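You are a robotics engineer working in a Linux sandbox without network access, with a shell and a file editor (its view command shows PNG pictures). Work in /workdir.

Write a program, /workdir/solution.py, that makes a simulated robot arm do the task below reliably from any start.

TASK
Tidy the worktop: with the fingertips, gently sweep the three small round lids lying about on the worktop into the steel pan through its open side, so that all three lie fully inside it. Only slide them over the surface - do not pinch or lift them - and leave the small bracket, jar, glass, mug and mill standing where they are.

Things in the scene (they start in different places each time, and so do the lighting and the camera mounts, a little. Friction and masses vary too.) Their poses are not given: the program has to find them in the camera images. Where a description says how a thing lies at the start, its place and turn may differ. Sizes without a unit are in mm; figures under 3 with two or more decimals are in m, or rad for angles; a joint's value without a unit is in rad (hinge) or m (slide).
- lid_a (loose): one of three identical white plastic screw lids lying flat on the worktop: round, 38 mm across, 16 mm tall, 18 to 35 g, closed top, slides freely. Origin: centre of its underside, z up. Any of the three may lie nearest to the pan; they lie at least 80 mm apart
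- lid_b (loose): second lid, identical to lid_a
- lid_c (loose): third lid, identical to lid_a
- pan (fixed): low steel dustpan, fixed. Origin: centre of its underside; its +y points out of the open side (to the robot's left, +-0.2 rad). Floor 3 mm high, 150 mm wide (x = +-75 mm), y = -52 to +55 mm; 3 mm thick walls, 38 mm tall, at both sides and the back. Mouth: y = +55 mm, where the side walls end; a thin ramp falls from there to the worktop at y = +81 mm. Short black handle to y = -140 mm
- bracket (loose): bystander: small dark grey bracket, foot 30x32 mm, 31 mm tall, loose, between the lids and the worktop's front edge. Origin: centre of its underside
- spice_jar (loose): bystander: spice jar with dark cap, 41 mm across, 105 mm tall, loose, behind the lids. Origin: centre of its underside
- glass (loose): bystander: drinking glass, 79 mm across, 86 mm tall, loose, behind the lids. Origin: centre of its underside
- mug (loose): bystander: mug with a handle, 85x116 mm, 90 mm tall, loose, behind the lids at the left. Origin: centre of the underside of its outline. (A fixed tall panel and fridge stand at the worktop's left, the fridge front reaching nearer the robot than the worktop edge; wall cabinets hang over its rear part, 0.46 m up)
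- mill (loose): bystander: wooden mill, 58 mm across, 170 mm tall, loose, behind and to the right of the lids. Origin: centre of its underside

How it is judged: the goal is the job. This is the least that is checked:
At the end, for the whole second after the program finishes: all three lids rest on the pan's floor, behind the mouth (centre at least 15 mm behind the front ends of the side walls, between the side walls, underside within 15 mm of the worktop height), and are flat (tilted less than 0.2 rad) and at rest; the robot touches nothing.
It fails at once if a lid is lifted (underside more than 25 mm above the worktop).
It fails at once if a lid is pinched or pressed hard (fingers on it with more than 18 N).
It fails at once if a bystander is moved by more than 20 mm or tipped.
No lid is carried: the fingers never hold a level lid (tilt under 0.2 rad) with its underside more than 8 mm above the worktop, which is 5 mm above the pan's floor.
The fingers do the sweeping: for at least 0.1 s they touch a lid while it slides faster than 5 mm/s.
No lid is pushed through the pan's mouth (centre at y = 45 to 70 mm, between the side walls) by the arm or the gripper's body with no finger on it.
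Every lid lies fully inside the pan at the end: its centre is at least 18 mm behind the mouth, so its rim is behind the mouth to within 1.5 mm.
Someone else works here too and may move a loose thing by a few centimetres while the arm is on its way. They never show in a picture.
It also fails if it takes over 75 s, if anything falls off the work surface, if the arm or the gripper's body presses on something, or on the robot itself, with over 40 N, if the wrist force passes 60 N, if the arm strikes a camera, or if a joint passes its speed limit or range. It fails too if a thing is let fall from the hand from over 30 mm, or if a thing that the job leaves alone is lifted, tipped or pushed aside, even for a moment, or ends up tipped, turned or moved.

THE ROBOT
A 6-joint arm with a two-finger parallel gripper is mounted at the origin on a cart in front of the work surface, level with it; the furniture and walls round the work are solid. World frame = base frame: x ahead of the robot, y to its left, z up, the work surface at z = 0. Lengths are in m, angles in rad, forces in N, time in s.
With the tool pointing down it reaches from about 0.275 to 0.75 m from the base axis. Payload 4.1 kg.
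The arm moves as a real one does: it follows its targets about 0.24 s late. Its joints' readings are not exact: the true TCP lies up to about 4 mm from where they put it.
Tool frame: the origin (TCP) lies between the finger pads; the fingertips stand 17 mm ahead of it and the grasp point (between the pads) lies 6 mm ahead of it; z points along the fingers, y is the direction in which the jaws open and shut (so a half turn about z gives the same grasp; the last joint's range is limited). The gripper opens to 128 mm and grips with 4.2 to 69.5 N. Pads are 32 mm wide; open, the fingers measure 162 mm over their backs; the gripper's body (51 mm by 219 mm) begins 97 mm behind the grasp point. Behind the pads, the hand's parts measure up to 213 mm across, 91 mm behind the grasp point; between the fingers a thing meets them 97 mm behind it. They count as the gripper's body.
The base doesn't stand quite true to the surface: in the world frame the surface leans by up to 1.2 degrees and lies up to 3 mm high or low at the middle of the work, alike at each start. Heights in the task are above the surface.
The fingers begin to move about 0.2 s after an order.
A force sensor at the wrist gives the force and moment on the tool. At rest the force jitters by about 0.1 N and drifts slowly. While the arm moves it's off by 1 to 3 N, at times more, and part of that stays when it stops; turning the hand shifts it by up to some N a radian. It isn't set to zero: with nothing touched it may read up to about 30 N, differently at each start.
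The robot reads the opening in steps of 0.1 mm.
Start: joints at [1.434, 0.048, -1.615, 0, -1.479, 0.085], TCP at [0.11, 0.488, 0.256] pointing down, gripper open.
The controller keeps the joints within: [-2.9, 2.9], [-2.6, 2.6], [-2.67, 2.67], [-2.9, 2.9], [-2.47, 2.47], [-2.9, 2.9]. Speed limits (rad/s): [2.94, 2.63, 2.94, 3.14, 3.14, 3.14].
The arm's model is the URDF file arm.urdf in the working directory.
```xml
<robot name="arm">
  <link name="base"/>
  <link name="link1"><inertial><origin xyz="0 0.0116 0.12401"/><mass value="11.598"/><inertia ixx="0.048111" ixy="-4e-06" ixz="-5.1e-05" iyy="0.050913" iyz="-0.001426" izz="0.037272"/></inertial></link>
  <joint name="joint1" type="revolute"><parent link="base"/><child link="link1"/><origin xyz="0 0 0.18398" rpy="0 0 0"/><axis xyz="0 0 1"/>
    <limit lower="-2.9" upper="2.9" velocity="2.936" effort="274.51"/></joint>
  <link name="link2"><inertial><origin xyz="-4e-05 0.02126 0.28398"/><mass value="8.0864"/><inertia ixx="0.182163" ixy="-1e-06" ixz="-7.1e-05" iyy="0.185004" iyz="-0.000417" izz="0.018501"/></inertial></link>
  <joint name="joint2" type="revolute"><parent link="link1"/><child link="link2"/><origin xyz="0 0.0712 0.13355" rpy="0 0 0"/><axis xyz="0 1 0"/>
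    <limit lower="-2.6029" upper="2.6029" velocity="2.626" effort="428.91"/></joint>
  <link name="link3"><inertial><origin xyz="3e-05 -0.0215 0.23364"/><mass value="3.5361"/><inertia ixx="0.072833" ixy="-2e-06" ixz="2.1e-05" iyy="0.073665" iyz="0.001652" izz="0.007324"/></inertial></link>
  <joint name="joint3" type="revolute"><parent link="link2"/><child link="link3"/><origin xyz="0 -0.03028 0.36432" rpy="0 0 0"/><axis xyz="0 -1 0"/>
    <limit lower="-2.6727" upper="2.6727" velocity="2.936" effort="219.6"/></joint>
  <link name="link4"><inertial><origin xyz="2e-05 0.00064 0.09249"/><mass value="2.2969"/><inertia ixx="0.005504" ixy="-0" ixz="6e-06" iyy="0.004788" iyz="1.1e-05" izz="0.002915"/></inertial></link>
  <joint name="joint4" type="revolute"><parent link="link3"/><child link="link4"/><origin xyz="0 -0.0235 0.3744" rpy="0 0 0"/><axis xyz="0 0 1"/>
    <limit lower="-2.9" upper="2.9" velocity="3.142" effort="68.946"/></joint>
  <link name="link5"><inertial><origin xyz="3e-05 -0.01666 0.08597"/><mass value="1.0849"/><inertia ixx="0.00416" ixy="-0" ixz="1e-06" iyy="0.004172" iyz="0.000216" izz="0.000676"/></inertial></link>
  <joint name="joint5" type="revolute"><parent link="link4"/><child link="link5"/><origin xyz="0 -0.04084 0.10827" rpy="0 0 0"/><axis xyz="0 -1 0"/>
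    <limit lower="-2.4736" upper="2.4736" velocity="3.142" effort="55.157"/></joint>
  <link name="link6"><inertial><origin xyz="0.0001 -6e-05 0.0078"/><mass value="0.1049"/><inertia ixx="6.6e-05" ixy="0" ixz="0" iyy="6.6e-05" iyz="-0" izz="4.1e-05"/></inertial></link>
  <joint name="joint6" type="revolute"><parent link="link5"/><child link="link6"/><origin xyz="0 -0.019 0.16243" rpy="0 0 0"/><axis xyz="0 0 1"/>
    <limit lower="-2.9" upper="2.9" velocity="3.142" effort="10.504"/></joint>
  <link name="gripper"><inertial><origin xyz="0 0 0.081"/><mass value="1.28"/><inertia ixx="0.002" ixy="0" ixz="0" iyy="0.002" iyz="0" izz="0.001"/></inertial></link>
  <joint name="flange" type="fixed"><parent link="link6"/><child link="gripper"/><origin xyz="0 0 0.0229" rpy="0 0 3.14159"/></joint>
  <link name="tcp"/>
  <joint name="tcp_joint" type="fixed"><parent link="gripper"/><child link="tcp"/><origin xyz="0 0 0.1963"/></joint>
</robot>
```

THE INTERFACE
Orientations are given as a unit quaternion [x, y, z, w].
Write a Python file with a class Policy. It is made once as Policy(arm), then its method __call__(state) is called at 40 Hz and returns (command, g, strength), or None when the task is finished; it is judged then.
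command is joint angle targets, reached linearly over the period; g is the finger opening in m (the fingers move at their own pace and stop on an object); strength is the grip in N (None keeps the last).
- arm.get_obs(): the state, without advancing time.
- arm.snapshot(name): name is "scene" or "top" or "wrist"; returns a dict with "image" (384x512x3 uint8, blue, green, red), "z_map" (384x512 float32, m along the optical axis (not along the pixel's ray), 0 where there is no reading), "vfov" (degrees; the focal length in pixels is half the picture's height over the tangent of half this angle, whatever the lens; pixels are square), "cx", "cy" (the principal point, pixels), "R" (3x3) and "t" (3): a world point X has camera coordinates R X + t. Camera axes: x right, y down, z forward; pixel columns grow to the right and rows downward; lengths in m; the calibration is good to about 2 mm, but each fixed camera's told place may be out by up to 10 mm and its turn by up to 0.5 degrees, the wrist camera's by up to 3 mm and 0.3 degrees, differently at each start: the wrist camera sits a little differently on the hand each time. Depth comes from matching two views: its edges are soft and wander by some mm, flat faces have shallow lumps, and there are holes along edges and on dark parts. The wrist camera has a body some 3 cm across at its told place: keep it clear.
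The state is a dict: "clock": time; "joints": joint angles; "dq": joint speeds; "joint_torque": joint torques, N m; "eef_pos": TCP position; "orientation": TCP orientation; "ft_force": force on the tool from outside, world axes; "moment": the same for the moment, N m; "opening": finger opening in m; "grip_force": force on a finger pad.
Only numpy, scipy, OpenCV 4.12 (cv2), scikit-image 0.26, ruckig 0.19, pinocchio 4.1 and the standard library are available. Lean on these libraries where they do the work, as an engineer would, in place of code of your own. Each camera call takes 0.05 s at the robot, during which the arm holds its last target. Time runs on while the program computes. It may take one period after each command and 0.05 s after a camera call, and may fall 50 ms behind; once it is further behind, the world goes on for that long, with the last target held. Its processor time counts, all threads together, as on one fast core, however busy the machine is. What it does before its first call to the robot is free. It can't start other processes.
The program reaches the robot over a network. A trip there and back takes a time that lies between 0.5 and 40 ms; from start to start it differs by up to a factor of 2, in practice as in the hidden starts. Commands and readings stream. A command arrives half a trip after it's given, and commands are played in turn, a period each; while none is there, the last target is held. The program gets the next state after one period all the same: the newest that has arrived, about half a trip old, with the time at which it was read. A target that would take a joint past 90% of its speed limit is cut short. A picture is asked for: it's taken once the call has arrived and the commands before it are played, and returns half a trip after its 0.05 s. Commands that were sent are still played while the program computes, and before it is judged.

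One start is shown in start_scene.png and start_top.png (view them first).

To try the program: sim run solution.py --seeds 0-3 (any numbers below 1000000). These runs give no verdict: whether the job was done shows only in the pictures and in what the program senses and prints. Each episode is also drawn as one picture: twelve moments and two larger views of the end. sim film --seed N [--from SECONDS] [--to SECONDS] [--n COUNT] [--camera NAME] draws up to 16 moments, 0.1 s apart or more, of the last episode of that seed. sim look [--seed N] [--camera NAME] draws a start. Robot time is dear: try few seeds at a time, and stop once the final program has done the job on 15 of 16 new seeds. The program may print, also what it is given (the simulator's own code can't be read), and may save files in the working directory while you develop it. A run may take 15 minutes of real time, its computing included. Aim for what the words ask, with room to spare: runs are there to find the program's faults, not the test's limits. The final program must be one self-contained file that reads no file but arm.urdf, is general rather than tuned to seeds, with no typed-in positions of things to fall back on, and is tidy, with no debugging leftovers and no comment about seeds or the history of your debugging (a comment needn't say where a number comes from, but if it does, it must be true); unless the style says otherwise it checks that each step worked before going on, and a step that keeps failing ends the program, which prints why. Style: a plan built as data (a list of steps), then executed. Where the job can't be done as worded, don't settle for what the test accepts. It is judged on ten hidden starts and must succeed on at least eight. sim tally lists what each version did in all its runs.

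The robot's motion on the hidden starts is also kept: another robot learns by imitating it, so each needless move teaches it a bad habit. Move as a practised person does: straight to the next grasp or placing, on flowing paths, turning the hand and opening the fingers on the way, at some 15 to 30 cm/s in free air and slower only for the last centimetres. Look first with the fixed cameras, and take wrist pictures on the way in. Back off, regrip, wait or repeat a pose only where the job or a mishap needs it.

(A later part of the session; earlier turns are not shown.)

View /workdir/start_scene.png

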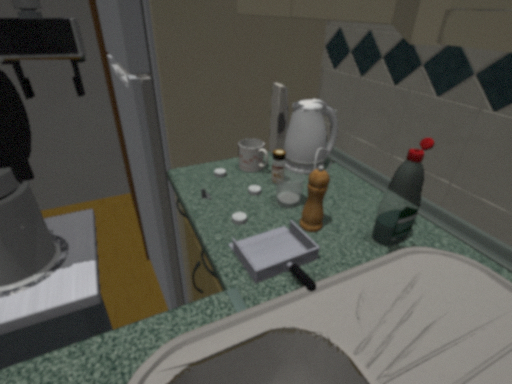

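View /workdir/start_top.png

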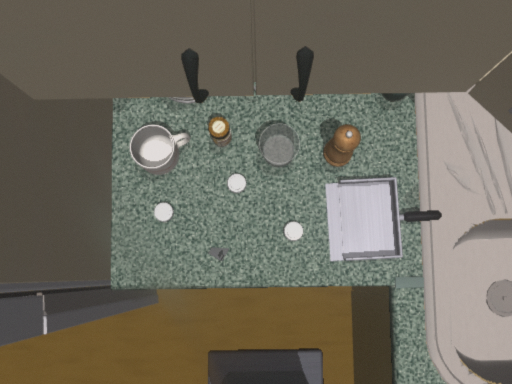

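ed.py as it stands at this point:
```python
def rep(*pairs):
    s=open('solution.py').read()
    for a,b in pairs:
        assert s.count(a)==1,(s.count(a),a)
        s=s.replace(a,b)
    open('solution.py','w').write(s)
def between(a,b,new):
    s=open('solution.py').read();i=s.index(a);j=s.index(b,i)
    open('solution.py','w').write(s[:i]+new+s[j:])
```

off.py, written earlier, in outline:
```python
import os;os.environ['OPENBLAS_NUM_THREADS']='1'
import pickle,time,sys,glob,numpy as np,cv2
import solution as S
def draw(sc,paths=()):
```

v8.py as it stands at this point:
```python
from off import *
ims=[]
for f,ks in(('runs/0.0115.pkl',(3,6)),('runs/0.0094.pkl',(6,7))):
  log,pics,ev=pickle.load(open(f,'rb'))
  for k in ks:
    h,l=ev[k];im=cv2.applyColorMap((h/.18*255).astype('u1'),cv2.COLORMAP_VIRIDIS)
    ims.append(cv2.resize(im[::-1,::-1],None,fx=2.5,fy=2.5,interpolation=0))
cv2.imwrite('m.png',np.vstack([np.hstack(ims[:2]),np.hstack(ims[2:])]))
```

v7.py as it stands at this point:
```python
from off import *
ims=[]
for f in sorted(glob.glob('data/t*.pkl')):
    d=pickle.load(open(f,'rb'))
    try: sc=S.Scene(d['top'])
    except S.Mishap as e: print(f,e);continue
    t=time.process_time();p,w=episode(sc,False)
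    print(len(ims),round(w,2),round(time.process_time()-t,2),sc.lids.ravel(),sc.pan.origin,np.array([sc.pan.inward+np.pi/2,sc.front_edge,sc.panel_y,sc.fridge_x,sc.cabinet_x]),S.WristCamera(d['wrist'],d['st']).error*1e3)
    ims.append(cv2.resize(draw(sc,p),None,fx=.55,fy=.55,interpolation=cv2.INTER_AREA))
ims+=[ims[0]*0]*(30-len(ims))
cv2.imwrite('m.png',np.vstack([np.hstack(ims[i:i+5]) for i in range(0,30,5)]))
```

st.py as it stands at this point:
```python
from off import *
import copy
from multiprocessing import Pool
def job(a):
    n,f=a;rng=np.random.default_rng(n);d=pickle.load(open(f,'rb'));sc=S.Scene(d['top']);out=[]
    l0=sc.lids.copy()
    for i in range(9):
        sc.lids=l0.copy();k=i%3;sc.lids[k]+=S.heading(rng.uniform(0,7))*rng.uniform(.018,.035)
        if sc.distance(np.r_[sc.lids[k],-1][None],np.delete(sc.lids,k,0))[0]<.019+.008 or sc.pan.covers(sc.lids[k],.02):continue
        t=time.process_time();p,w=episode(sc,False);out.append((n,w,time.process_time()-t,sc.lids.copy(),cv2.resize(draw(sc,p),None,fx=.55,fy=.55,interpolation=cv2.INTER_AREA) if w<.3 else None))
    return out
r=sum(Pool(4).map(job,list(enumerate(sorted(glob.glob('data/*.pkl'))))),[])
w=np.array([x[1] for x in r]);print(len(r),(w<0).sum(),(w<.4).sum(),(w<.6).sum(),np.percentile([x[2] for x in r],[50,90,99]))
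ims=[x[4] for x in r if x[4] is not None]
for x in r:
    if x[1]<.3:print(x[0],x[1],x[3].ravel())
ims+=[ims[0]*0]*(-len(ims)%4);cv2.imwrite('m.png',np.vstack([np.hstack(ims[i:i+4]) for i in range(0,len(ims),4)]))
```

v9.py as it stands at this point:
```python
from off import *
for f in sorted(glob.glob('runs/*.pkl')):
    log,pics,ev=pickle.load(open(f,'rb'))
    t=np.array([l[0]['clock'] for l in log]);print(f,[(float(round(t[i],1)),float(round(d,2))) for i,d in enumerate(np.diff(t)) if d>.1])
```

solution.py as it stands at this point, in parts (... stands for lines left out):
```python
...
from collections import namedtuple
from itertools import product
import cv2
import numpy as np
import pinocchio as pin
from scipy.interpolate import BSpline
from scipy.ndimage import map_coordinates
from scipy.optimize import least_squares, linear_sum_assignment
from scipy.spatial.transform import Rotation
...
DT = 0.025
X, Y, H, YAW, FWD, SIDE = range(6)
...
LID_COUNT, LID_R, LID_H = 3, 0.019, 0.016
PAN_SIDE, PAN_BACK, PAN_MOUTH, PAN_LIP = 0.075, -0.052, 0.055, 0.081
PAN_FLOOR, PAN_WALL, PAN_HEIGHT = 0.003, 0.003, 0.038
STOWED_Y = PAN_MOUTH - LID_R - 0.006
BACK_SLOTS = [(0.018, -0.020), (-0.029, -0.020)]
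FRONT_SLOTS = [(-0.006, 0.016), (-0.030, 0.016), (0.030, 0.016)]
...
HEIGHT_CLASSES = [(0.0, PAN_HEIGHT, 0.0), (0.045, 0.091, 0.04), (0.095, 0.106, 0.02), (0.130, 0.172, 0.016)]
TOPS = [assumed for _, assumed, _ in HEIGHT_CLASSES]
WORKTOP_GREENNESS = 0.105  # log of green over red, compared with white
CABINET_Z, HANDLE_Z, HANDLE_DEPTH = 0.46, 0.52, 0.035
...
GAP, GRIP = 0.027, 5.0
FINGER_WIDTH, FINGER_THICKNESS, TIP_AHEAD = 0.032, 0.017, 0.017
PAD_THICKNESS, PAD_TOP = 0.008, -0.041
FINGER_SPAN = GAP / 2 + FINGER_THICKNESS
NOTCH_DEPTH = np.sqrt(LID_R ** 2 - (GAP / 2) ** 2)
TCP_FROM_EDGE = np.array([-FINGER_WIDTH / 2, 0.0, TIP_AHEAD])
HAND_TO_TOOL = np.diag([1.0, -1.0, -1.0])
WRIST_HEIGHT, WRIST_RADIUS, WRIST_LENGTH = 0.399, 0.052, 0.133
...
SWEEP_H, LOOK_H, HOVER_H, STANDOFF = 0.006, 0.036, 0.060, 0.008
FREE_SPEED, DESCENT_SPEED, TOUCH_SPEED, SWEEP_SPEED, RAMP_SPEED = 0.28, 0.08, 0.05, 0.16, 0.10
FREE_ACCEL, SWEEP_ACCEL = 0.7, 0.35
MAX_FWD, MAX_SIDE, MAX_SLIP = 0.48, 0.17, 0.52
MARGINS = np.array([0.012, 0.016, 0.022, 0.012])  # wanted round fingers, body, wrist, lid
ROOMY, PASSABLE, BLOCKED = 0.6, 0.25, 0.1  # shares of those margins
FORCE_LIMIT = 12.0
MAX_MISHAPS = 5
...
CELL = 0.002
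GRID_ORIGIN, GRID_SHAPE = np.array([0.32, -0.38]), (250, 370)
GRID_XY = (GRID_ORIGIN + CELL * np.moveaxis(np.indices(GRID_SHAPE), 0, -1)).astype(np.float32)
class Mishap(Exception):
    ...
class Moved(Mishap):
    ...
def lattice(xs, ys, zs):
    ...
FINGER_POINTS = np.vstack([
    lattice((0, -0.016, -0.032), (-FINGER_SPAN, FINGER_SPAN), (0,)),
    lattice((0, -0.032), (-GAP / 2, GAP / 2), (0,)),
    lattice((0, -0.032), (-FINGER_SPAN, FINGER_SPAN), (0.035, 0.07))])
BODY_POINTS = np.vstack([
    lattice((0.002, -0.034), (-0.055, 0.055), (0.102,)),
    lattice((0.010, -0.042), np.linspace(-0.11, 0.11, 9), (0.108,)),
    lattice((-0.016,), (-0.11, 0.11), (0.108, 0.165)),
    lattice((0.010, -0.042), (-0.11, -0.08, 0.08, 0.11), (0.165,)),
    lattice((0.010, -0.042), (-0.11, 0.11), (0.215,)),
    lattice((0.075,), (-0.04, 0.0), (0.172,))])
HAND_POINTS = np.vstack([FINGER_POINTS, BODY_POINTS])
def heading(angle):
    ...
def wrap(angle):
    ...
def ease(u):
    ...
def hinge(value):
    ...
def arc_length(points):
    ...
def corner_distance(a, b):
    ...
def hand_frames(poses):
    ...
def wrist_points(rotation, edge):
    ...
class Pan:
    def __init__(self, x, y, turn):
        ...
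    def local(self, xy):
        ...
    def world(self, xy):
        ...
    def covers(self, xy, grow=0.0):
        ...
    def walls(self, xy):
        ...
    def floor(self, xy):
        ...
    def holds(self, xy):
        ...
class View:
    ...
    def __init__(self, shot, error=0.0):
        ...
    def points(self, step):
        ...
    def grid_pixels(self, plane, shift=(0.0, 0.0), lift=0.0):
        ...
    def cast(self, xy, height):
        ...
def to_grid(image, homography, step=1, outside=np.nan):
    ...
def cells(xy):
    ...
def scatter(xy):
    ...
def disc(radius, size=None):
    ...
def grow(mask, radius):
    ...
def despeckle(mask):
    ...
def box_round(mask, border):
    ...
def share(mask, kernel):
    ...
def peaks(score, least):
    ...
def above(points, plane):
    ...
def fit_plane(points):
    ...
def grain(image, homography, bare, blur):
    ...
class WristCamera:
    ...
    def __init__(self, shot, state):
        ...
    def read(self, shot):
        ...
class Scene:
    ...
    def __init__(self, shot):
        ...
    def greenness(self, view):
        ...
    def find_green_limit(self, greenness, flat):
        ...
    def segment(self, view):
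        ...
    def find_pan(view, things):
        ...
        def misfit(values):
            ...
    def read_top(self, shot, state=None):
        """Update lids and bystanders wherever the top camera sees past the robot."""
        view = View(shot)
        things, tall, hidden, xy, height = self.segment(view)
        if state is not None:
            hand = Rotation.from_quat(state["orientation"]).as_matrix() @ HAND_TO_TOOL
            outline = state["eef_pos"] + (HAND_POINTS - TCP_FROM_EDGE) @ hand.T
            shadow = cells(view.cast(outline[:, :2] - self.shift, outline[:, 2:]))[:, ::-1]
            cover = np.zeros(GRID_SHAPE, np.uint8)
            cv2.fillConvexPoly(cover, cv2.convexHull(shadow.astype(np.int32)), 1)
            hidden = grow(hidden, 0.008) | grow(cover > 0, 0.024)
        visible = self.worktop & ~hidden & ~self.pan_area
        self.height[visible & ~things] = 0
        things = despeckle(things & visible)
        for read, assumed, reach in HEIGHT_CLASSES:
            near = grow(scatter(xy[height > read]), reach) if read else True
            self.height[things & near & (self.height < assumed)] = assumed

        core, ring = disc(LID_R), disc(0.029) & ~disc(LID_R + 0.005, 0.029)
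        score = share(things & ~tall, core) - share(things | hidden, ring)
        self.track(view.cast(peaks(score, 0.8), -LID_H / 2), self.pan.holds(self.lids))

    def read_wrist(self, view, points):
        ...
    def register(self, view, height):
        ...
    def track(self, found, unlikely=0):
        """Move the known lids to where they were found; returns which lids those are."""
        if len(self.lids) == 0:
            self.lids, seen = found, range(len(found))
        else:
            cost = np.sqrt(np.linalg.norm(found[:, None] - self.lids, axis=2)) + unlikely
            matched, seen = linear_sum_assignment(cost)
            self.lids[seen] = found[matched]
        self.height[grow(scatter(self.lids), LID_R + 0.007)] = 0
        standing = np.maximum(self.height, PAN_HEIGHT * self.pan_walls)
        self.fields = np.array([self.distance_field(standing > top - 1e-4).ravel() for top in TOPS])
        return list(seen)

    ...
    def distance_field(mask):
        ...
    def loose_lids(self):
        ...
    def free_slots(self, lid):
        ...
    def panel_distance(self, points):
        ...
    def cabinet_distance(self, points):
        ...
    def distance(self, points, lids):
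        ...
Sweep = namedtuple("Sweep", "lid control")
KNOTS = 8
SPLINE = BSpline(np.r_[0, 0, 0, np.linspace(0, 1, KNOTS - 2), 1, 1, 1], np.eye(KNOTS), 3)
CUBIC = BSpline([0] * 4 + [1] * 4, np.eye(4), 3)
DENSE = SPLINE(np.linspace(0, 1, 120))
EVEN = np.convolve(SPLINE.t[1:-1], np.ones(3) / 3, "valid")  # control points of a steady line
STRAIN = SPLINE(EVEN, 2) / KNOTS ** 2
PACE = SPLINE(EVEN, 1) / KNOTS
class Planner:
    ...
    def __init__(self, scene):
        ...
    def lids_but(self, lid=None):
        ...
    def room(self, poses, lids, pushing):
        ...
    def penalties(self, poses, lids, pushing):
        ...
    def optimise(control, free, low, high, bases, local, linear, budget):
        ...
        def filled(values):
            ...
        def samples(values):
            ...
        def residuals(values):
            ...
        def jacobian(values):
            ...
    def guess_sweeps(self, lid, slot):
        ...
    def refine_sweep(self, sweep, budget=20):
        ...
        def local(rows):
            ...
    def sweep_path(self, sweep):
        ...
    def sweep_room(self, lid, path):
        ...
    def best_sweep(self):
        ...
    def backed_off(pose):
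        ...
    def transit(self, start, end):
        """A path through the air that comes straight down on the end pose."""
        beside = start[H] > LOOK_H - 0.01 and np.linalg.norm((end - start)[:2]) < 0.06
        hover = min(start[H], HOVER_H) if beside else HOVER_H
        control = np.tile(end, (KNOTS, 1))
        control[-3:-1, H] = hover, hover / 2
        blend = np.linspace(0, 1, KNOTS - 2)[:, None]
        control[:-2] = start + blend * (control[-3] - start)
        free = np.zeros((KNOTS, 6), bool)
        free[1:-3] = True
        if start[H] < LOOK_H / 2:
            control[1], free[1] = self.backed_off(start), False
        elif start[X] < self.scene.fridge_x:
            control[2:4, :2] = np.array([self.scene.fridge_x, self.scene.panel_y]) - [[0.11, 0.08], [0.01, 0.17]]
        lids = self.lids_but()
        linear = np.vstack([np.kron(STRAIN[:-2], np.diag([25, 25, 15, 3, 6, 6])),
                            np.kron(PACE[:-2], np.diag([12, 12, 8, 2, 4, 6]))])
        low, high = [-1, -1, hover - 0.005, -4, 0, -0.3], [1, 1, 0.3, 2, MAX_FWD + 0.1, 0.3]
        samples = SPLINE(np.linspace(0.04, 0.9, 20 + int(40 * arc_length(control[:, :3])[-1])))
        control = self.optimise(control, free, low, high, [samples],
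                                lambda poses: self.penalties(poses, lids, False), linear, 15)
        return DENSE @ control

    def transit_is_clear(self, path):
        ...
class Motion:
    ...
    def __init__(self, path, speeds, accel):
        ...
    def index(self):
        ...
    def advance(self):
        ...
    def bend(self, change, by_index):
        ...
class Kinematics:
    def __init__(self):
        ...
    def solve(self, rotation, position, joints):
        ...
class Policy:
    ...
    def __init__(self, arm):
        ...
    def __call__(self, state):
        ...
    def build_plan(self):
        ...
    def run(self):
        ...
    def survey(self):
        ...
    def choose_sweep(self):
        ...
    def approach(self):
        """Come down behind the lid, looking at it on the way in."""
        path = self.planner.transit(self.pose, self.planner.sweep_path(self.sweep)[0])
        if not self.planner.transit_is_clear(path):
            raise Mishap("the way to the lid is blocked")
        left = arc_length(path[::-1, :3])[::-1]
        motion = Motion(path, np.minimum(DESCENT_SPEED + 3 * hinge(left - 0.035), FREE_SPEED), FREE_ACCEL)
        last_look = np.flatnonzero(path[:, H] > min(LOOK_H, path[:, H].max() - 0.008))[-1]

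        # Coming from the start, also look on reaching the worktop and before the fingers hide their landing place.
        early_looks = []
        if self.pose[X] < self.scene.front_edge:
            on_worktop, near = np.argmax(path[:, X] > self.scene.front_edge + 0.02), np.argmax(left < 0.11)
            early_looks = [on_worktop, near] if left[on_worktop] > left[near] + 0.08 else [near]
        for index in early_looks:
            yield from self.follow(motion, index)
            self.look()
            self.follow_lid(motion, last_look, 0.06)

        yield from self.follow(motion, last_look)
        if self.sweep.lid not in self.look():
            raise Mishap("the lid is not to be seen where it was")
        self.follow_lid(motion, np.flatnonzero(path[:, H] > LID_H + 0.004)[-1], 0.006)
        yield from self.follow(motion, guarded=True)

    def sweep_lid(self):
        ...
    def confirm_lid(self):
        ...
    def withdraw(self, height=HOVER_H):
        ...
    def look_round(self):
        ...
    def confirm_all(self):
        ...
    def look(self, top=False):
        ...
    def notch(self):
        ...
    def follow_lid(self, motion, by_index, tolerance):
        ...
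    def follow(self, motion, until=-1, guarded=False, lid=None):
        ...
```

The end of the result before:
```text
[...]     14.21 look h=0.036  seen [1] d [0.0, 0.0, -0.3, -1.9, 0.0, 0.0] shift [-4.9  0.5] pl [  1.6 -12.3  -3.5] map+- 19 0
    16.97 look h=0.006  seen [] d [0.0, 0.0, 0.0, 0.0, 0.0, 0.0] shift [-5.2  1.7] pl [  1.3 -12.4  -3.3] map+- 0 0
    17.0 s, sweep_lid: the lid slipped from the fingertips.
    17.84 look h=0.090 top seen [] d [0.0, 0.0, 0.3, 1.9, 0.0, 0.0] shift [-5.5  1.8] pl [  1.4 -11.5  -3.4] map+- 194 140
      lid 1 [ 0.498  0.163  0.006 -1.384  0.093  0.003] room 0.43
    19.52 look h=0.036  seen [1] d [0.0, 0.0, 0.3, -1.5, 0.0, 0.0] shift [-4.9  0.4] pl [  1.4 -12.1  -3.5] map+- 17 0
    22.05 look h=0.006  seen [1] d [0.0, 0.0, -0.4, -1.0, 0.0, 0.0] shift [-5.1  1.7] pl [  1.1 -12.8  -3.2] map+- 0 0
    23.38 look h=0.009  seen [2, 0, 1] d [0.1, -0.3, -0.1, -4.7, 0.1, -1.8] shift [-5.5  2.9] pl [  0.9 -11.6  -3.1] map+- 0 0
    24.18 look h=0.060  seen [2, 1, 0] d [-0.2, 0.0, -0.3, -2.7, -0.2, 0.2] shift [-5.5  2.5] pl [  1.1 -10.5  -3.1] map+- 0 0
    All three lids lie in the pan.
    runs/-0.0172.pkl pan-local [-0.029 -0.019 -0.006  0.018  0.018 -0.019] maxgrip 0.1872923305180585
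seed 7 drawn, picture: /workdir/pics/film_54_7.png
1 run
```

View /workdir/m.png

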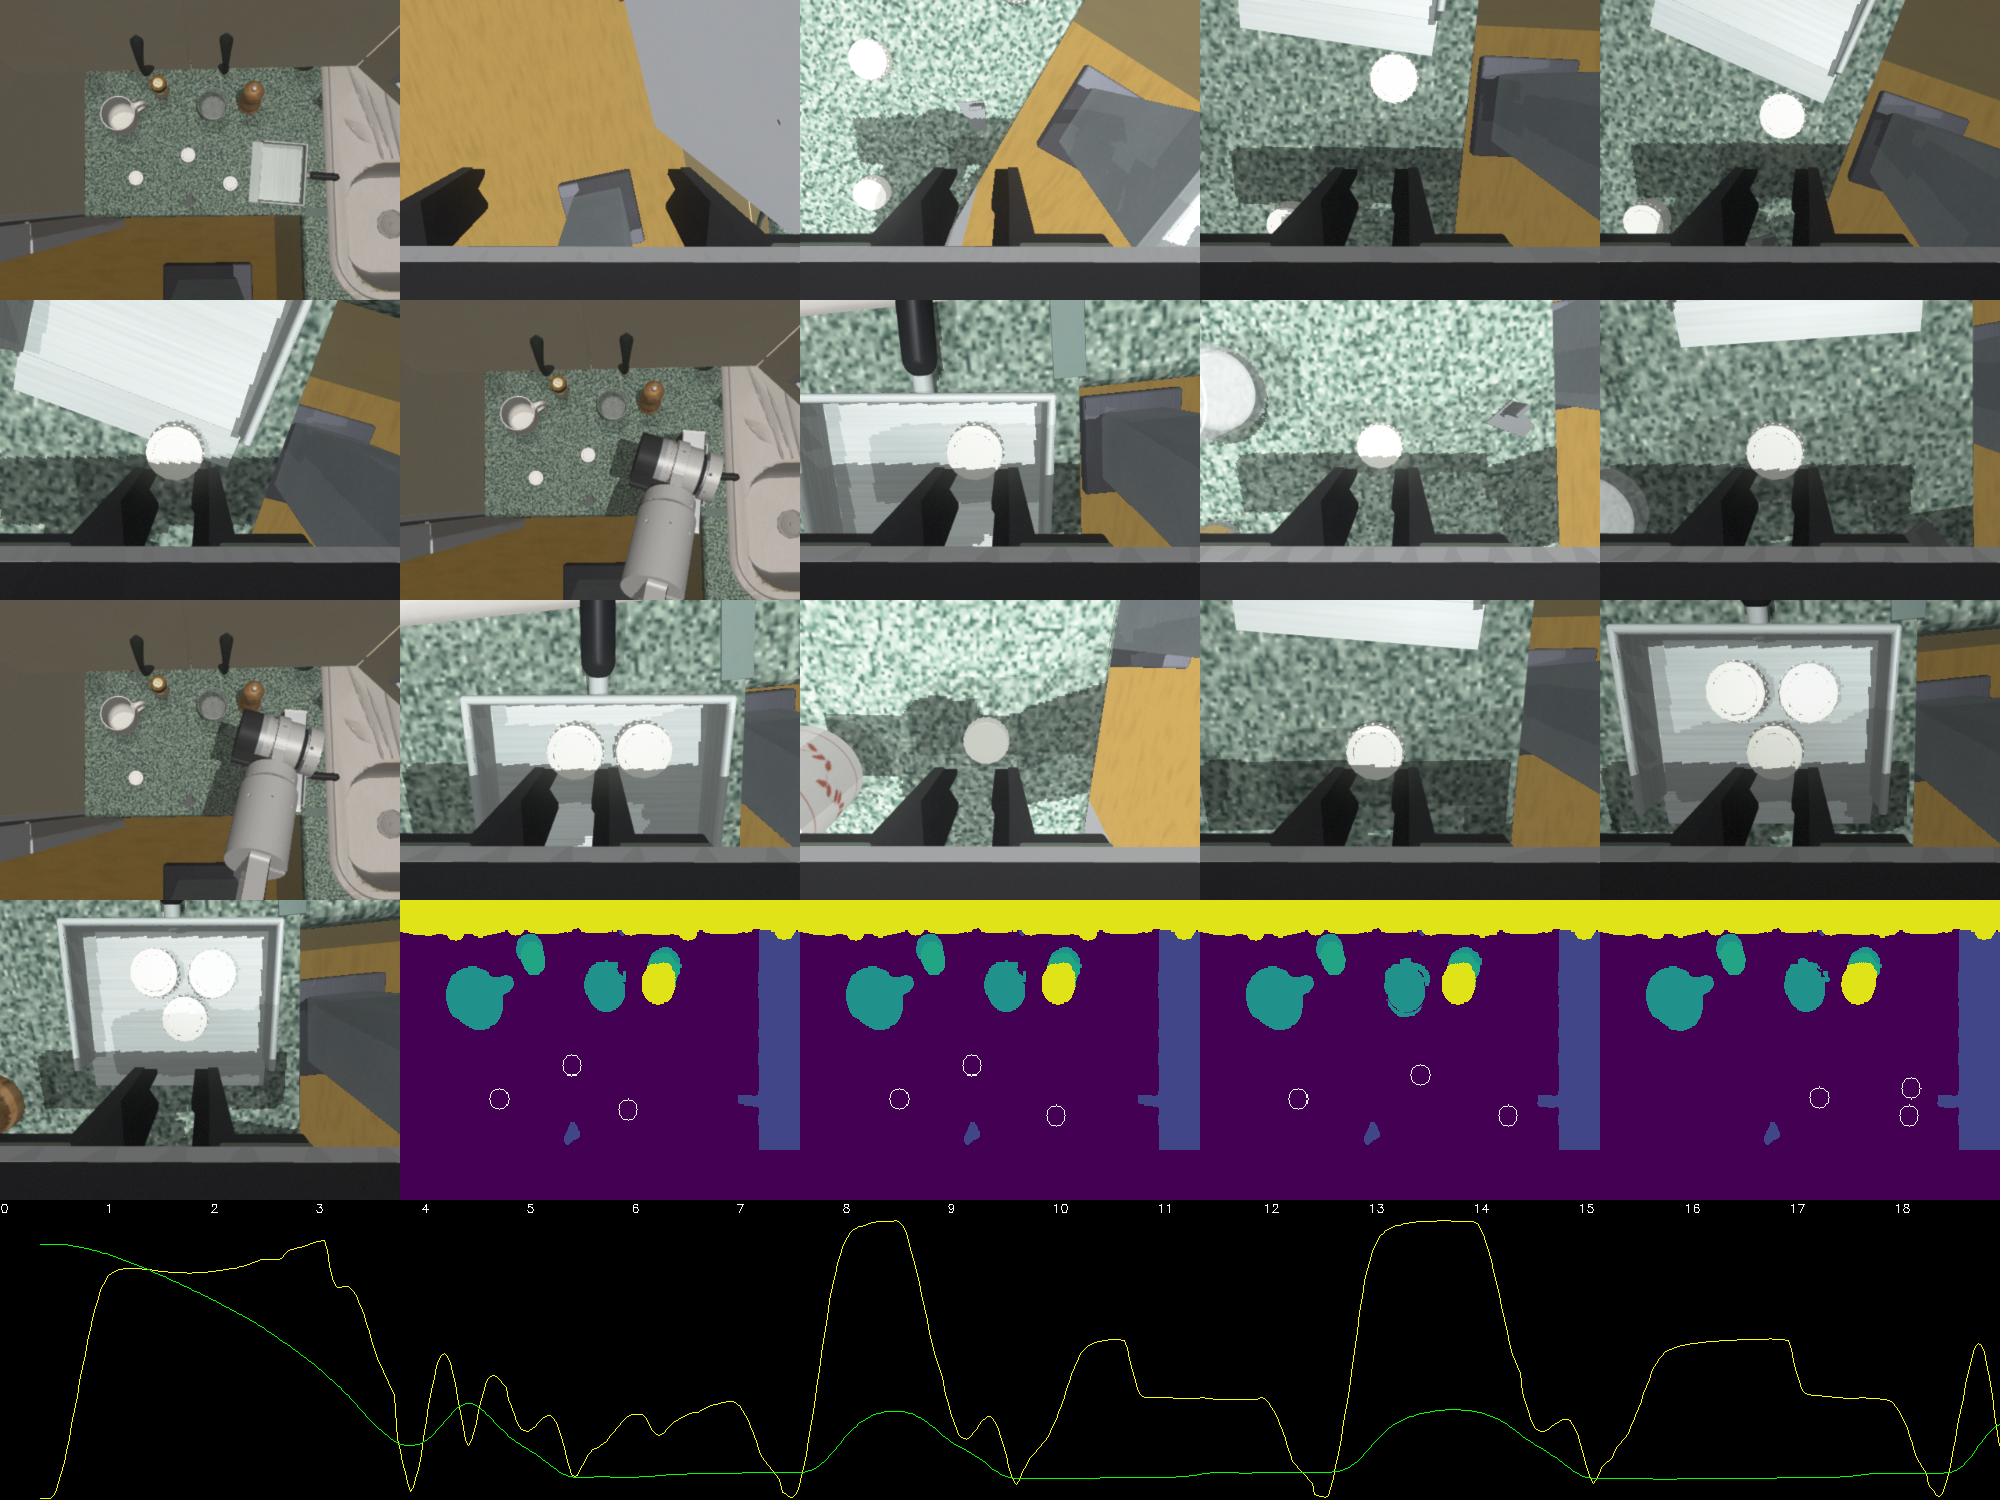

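```bash
cd /workdir; python3 - <<'E'
from ed import *
rep(("        lids = self.lids_but()\n",""),
("self.penalties(poses, lids, False)","self.penalties(poses, [], False)"),
("np.linspace(0.04, 0.9,","np.linspace(0.04, 0.85,"),
("left < 0.11","left < 0.08"),("left[near] + 0.08","left[near] + 0.06"))
E
cat > v8.py <<'E'
from off import *
log,pics,ev=pickle.load(open('runs/-0.0172.pkl','rb'))
tops=[p for p in pics if p[0]=='top'];sc=S.Scene(tops[0][2]);ims=[]
for k in range(len(ev)):print(k,ev[k][1].ravel())
k=[i for i in range(1,len(ev)) if (ev[i][0]!=ev[i-1][0]).sum()>200][-1]
h=ev[k][0];im=cv2.applyColorMap((h/.18*255).astype('u1'),cv2.COLORMAP_VIRIDIS)
v=S.View(tops[-1][2]);a=S.to_grid(v.image,sc.top_pixels,outside=0).astype('u1')
cv2.drawContours(a,cv2.findContours((h>0).astype('u1'),cv2.RETR_LIST,1)[0],-1,(0,255,255),1)
cv2.imwrite('m.png',cv2.resize(np.hstack([im[::-1,::-1],a[::-1,::-1]]),None,fx=2.5,fy=2.5,interpolation=0))
pl=S.Planner(sc);p=pl.sweep_path(pl.best_sweep());st=p[0]+[.02,.025,.03,.3,0,0];print(pl.transit(st,p[0])[::10])
E
python3 v8.py
```

View /workdir/m.png

```text
0 [ 0.479 -0.054  0.499  0.152  0.556 -0.008]
1 [ 0.479 -0.053  0.499  0.152  0.555 -0.009]
2 [ 0.482 -0.073  0.499  0.152  0.555 -0.009]
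3 [ 0.482 -0.229  0.5    0.155  0.557 -0.008]
4 [ 0.482 -0.229  0.5    0.155  0.556 -0.009]
5 [ 0.482 -0.229  0.5    0.155  0.555 -0.008]
6 [ 0.482 -0.229  0.5    0.155  0.541 -0.066]
7 [ 0.482 -0.23   0.5    0.155  0.529 -0.233]
8 [ 0.482 -0.23   0.5    0.153  0.529 -0.233]
9 [ 0.482 -0.23   0.513 -0.061  0.529 -0.233]
10 [ 0.482 -0.23   0.5    0.155  0.529 -0.233]
11 [ 0.482 -0.23   0.5    0.153  0.529 -0.233]
12 [ 0.482 -0.23   0.522 -0.063  0.529 -0.233]
13 [ 0.482 -0.23   0.509 -0.193  0.529 -0.235]
14 [ 0.482 -0.23   0.509 -0.196  0.529 -0.235]
[[ 0.498 -0.021  0.036 -1.15   0.01  -0.   ]
 [ 0.497 -0.023  0.037 -1.172  0.01  -0.   ]
 [ 0.495 -0.025  0.039 -1.198  0.01  -0.   ]
 [ 0.492 -0.028  0.04  -1.227  0.01  -0.   ]
 [ 0.49  -0.031  0.041 -1.261  0.01  -0.   ]
 [ 0.488 -0.034  0.042 -1.297  0.01  -0.   ]
 [ 0.485 -0.037  0.042 -1.334  0.01  -0.   ]
 [ 0.483 -0.04   0.042 -1.37   0.01  -0.   ]
 [ 0.481 -0.042  0.04  -1.403  0.01  -0.   ]
 [ 0.48  -0.044  0.036 -1.429  0.01  -0.   ]
 [ 0.479 -0.045  0.029 -1.444  0.01  -0.   ]
 [ 0.478 -0.046  0.018 -1.449  0.01  -0.   ]]
```

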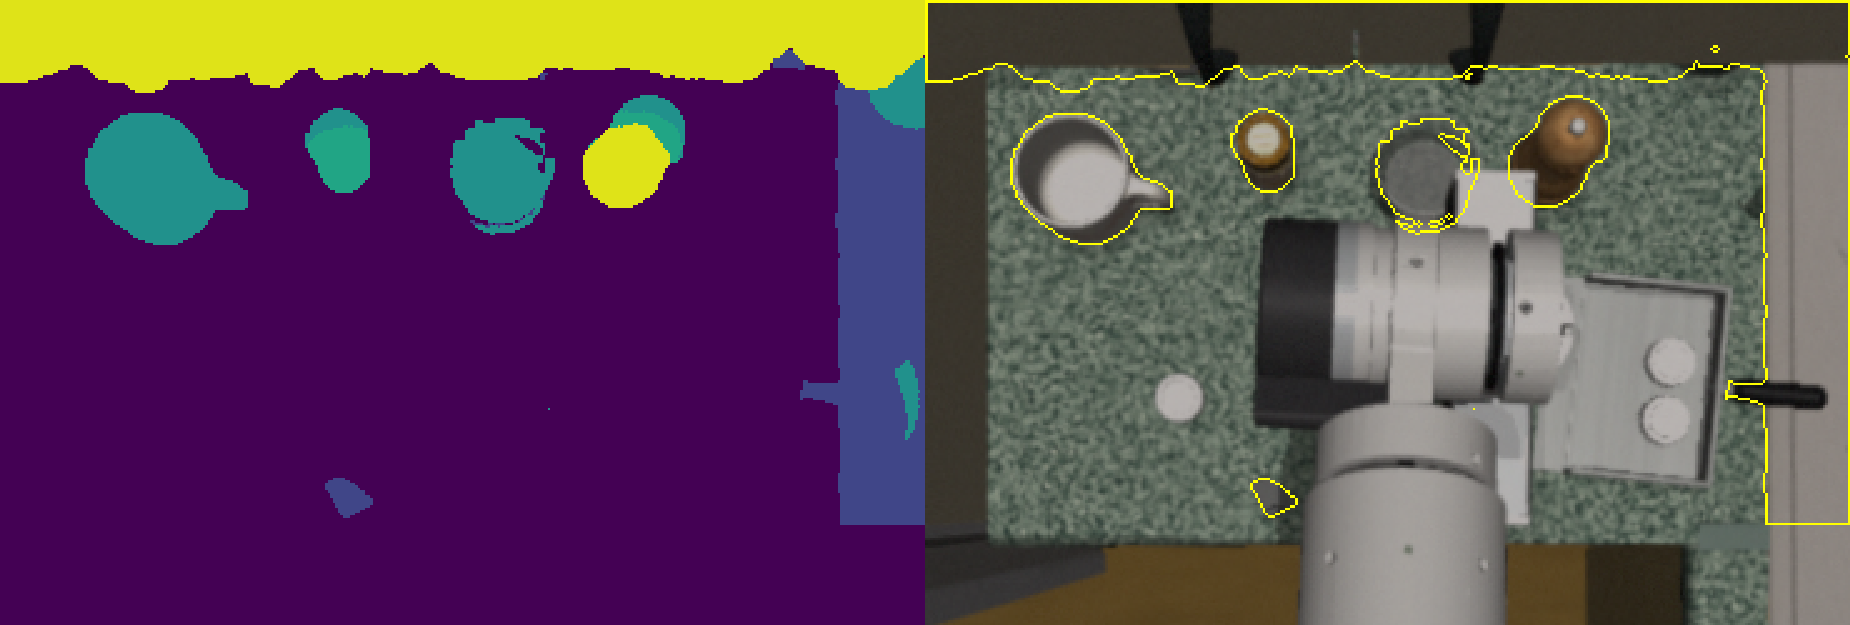

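```bash
cd /workdir; python3 - <<'E'
from ed import *
rep(("        things = despeckle(things & visible)\n","        overhangs = grow(scatter(xy[(height > 0.045) & (height < 0.095)]), 0.005)\n        things = despeckle((things | overhangs) & visible)\n"),
("        standing = np.maximum(self.height, PAN","        _, blob, stats, _ = cv2.connectedComponentsWithStats((self.height > 0).astype(np.uint8))\n        self.height[(stats[:, cv2.CC_STAT_AREA] < 10)[blob]] = 0\n        standing = np.maximum(self.height, PAN"))
E
python3 v7.py | awk '$2<0.8' | cut -c1-80; python3 st.py | grep -v 'no clear'; cat > v13.py <<'E'
from off import *
ims=[]
for f in sorted(glob.glob('runs/*.pkl'))[:12]:
    log,pics,ev=pickle.load(open(f,'rb'));sc=S.Scene(pics[0][2]);w=S.WristCamera(pics[1][2],pics[1][1]);h0=sc.height.copy();add=np.zeros(h0.shape,bool)
    for n,st,c in pics[2:]:
        if n=='wrist':sc.read_wrist(*w.read(c))
        else: sc.read_top(c,st)
        add|=(sc.height>0)&(h0==0)
    im=cv2.applyColorMap((h0/.18*255).astype('u1'),cv2.COLORMAP_VIRIDIS);im[add]=(0,0,255);ims.append(cv2.resize(im[::-1,::-1],None,fx=1.35,fy=1.35,interpolation=0))
cv2.imwrite('m.png',np.vstack([np.hstack(ims[i:i+4]) for i in(0,4,8)]))
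E
python3 v13.py; sed -n '/^class Policy/,$p' solution.py
```

View /workdir/m.png

```text
10 0.78 0.3 [ 0.438 -0.002  0.499 -0.057  0.506  0.118] [ 0.493 -0.235] [0.007 0
14 0.73 0.33 [ 0.491 -0.073  0.516  0.     0.541  0.087] [ 0.488 -0.21 ] [0.085 
18 0.67 0.39 [ 0.46   0.127  0.502  0.013  0.565 -0.048] [ 0.522 -0.198] [-0.119
28 0.42 0.62 [ 0.488  0.057  0.494 -0.016  0.553  0.195] [ 0.519 -0.208] [-0.032
315 4 7 15 [0.257 0.4   0.758]
0 -2 [ 0.471  0.089  0.585  0.199  0.615 -0.025]
0 -2 [ 0.471  0.089  0.585  0.199  0.603 -0.016]
0 -2 [ 0.471  0.089  0.585  0.199  0.614 -0.013]
26 -2 [ 0.509  0.128  0.564  0.085  0.594 -0.088]
class Policy:
    """Builds a list of steps and runs them; a step that moves the arm yields once a period."""

    def __init__(self, arm):
        self.arm = arm
        self.kinematics = Kinematics()
        self.program = self.run()

    def __call__(self, state):
        self.state = state
        if next(self.program, "finished") == "finished":
            return None
        return self.joints, GAP, GRIP

    def build_plan(self):
        one_lid = [self.choose_sweep, self.approach, self.sweep_lid, self.confirm_lid]
        return one_lid * len(self.scene.loose_lids()) + [self.withdraw, self.confirm_all]

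    def run(self):
        try:
            self.survey()
        except Mishap as mishap:
            print(f"Stopped: {mishap}.")
            return
        plan, mishaps = self.build_plan(), 0
        while plan:
            step = plan.pop(0)
            try:
                yield from step() or ()
            except Mishap as mishap:
                mishaps += 1
                print(f"{self.state['clock']:.1f} s, {step.__name__}: {mishap}.")
                if mishaps > MAX_MISHAPS:
                    print("Stopped: too many steps failed.")
                    yield from self.withdraw()
                    return
                plan = ([] if isinstance(mishap, Moved) else [self.look_round]) + self.build_plan()
        print("All three lids lie in the pan.")

    # Steps

    def survey(self):
        """Map the worktop from the top camera and calibrate the wrist camera."""
        self.scene = Scene(self.arm.snapshot("top"))
        if len(self.scene.lids) != LID_COUNT:
            raise Mishap(f"the top picture shows {len(self.scene.lids)} lids")
        self.planner = Planner(self.scene)
        self.wrist = WristCamera(self.arm.snapshot("wrist"), self.state)
        self.joints = np.array(self.state["joints"])
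        self.shift, self.plane, self.trim = self.scene.shift, self.scene.plane, 0.0
        hand = Rotation.from_quat(self.state["orientation"]).as_matrix() @ HAND_TO_TOOL
        self.pose = np.r_[0, 0, 0, Rotation.from_matrix(hand).as_euler("ZYX")]
        edge = self.state["eef_pos"] - hand @ TCP_FROM_EDGE
        self.pose[:3] = np.r_[edge[:2], above(edge, self.plane)] - hand_frames(self.pose[None])[1][0]

    def choose_sweep(self):
        self.sweep = self.planner.best_sweep()

    def approach(self):
        """Come down behind the lid, looking at it on the way in."""
        path = self.planner.transit(self.pose, self.planner.sweep_path(self.sweep)[0])
        if not self.planner.transit_is_clear(path):
            raise Mishap("the way to the lid is blocked")
        left = arc_length(path[::-1, :3])[::-1]
        motion = Motion(path, np.minimum(DESCENT_SPEED + 3 * hinge(left - 0.035), FREE_SPEED), FREE_ACCEL)
        last_look = np.flatnonzero(path[:, H] > min(LOOK_H, path[:, H].max() - 0.008))[-1]

        # Coming from the start, also look on reaching the worktop and before the fingers hide their landing place.
        early_looks = []
        if self.pose[X] < self.scene.front_edge:
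            on_worktop, near = np.argmax(path[:, X] > self.scene.front_edge + 0.02), np.argmax(left < 0.08)
            early_looks = [on_worktop, near] if left[on_worktop] > left[near] + 0.06 else [near]
        for index in early_looks:
            yield from self.follow(motion, index)
            self.look()
            self.follow_lid(motion, last_look, 0.06)

        yield from self.follow(motion, last_look)
        if self.sweep.lid not in self.look():
            raise Mishap("the lid is not to be seen where it was")
        self.follow_lid(motion, np.flatnonzero(path[:, H] > LID_H + 0.004)[-1], 0.006)
        yield from self.follow(motion, guarded=True)

    def sweep_lid(self):
        """Slide the lid to its slot, checking before the ramp that it is in the notch."""
        lid, path = self.sweep.lid, self.planner.sweep_path(self.sweep)
        gone = arc_length(path[:, :2])
        to_ramp = self.scene.pan.local(path[:, :2])[:, 1] - PAN_LIP - LID_R
        speeds = np.minimum(TOUCH_SPEED + 4 * hinge(gone - STANDOFF - 0.004), RAMP_SPEED + 2 * hinge(to_ramp))
        motion = Motion(path, np.minimum(speeds, SWEEP_SPEED), SWEEP_ACCEL)
        check = np.flatnonzero((gone > 0.05) & (to_ramp < 0.02))
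        if len(check):
            yield from self.follow(motion, check[0], lid=lid)
            notch = self.notch()
            if lid not in self.look():
                self.scene.lids[lid] = self.sweep.control[0, :2]
            if np.linalg.norm(self.scene.lids[lid] - notch) > 0.015:
                raise Mishap("the lid slipped from the fingertips")
            if self.planner.sweep_room(lid, path[motion.index:]) < BLOCKED:
                raise Mishap("something has come into the lid's way")
        yield from self.follow(motion, lid=lid)
        for _ in range(4):
            yield

    def confirm_lid(self):
        lid = self.sweep.lid
        if lid not in self.look(top=len(self.scene.loose_lids()) > 0):
            self.scene.lids[lid] = self.sweep.control[0, :2]
        if lid in self.scene.loose_lids():
            raise Mishap("the lid is not inside the pan")

    def withdraw(self, height=HOVER_H):
        """Back the fingers off and raise them, no higher than the surroundings allow."""
        if self.pose[H] > height - 0.005:
            return
        back = self.planner.backed_off(self.pose) if self.pose[H] < LOOK_H / 2 else self.pose
        top = back.copy()
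        top[H] = height
        path = BSpline([0] * 3 + [1] * 3, np.array([self.pose, back, top]), 2)(np.linspace(0, 1, 40))
        while path[-1, H] > LOOK_H + 0.005 and not self.planner.transit_is_clear(path):
            path = path[:-2]
        if path[-1, H] > self.pose[H] + 0.002:
            yield from self.follow(Motion(path, np.full(len(path), SWEEP_SPEED), FREE_ACCEL))
        for _ in range(6):
            yield

    def look_round(self):
        """After a mishap, rise clear of the lids and take fresh pictures."""
        yield from self.withdraw(0.09)
        self.look(top=True)

    def confirm_all(self):
        seen = self.look()
        if len(seen) < LID_COUNT or self.scene.loose_lids():
            raise Mishap("not all lids are seen inside the pan")

    # Helpers

    def look(self, top=False):
        """Take a wrist picture, and a top one if asked; returns the lids that the wrist camera saw."""
        if top:
            self.scene.read_top(self.arm.snapshot("top"), self.arm.get_obs())
        return self.scene.read_wrist(*self.wrist.read(self.arm.snapshot("wrist")))

    def notch(self):
        """Where in the map a lid lying in the notch is now."""
        hand = Rotation.from_quat(self.state["orientation"]).as_matrix() @ HAND_TO_TOOL
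        return (self.state["eef_pos"] + hand @ ([NOTCH_DEPTH, 0, 0] - TCP_FROM_EDGE))[:2] - self.shift

    def follow_lid(self, motion, by_index, tolerance):
        """Shift the start of the sweep, and the way to it, to where the lid was just seen."""
        lid, control = self.sweep
        moved = self.scene.lids[lid] - control[0, :2]
        distance = np.linalg.norm(moved)
        if distance > tolerance:
            raise Moved(f"the lid has been moved by {distance * 1000:.0f} mm")
        self.sweep = Sweep(lid, control + np.outer(1 - ease(EVEN), np.r_[moved, 0, 0, 0, 0]))
        if distance > 0.006:
            self.sweep = self.planner.refine_sweep(self.sweep, 12)
        path = self.planner.sweep_path(self.sweep)
        motion.bend(path[0] - motion.path[-1], by_index)
        if (self.planner.sweep_room(lid, path) < BLOCKED
                or not self.planner.transit_is_clear(motion.path[motion.index:])):
            raise Moved("something has come into the way")

    def follow(self, motion, until=-1, guarded=False, lid=None):
        """Play the motion up to a path index; feel for a jam if guarded or pushing a lid."""
        resting = np.array(self.state["ft_force"])
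        while motion.at < motion.s[until]:
            self.pose = motion.advance()
            self.shift = self.shift + 0.15 * (self.scene.shift - self.shift)
            self.plane = self.plane + 0.15 * (self.scene.plane - self.plane)
            (hand,), (edge,) = hand_frames(self.pose[None])
            edge[:2] += self.shift
            edge[2] += self.plane @ np.r_[edge[:2], 1] + self.trim
            self.joints = self.kinematics.solve(hand @ HAND_TO_TOOL, edge + hand @ TCP_FROM_EDGE, self.joints)
            yield
            if lid is not None:
                self.scene.lids[lid] = self.notch()
            force = self.state["ft_force"] - resting
            if (guarded or lid is not None) and np.linalg.norm(force) > FORCE_LIMIT:
                self.trim += 0.002 * (force[2] > FORCE_LIMIT / 2)
                raise Mishap("the fingers met resistance")
```

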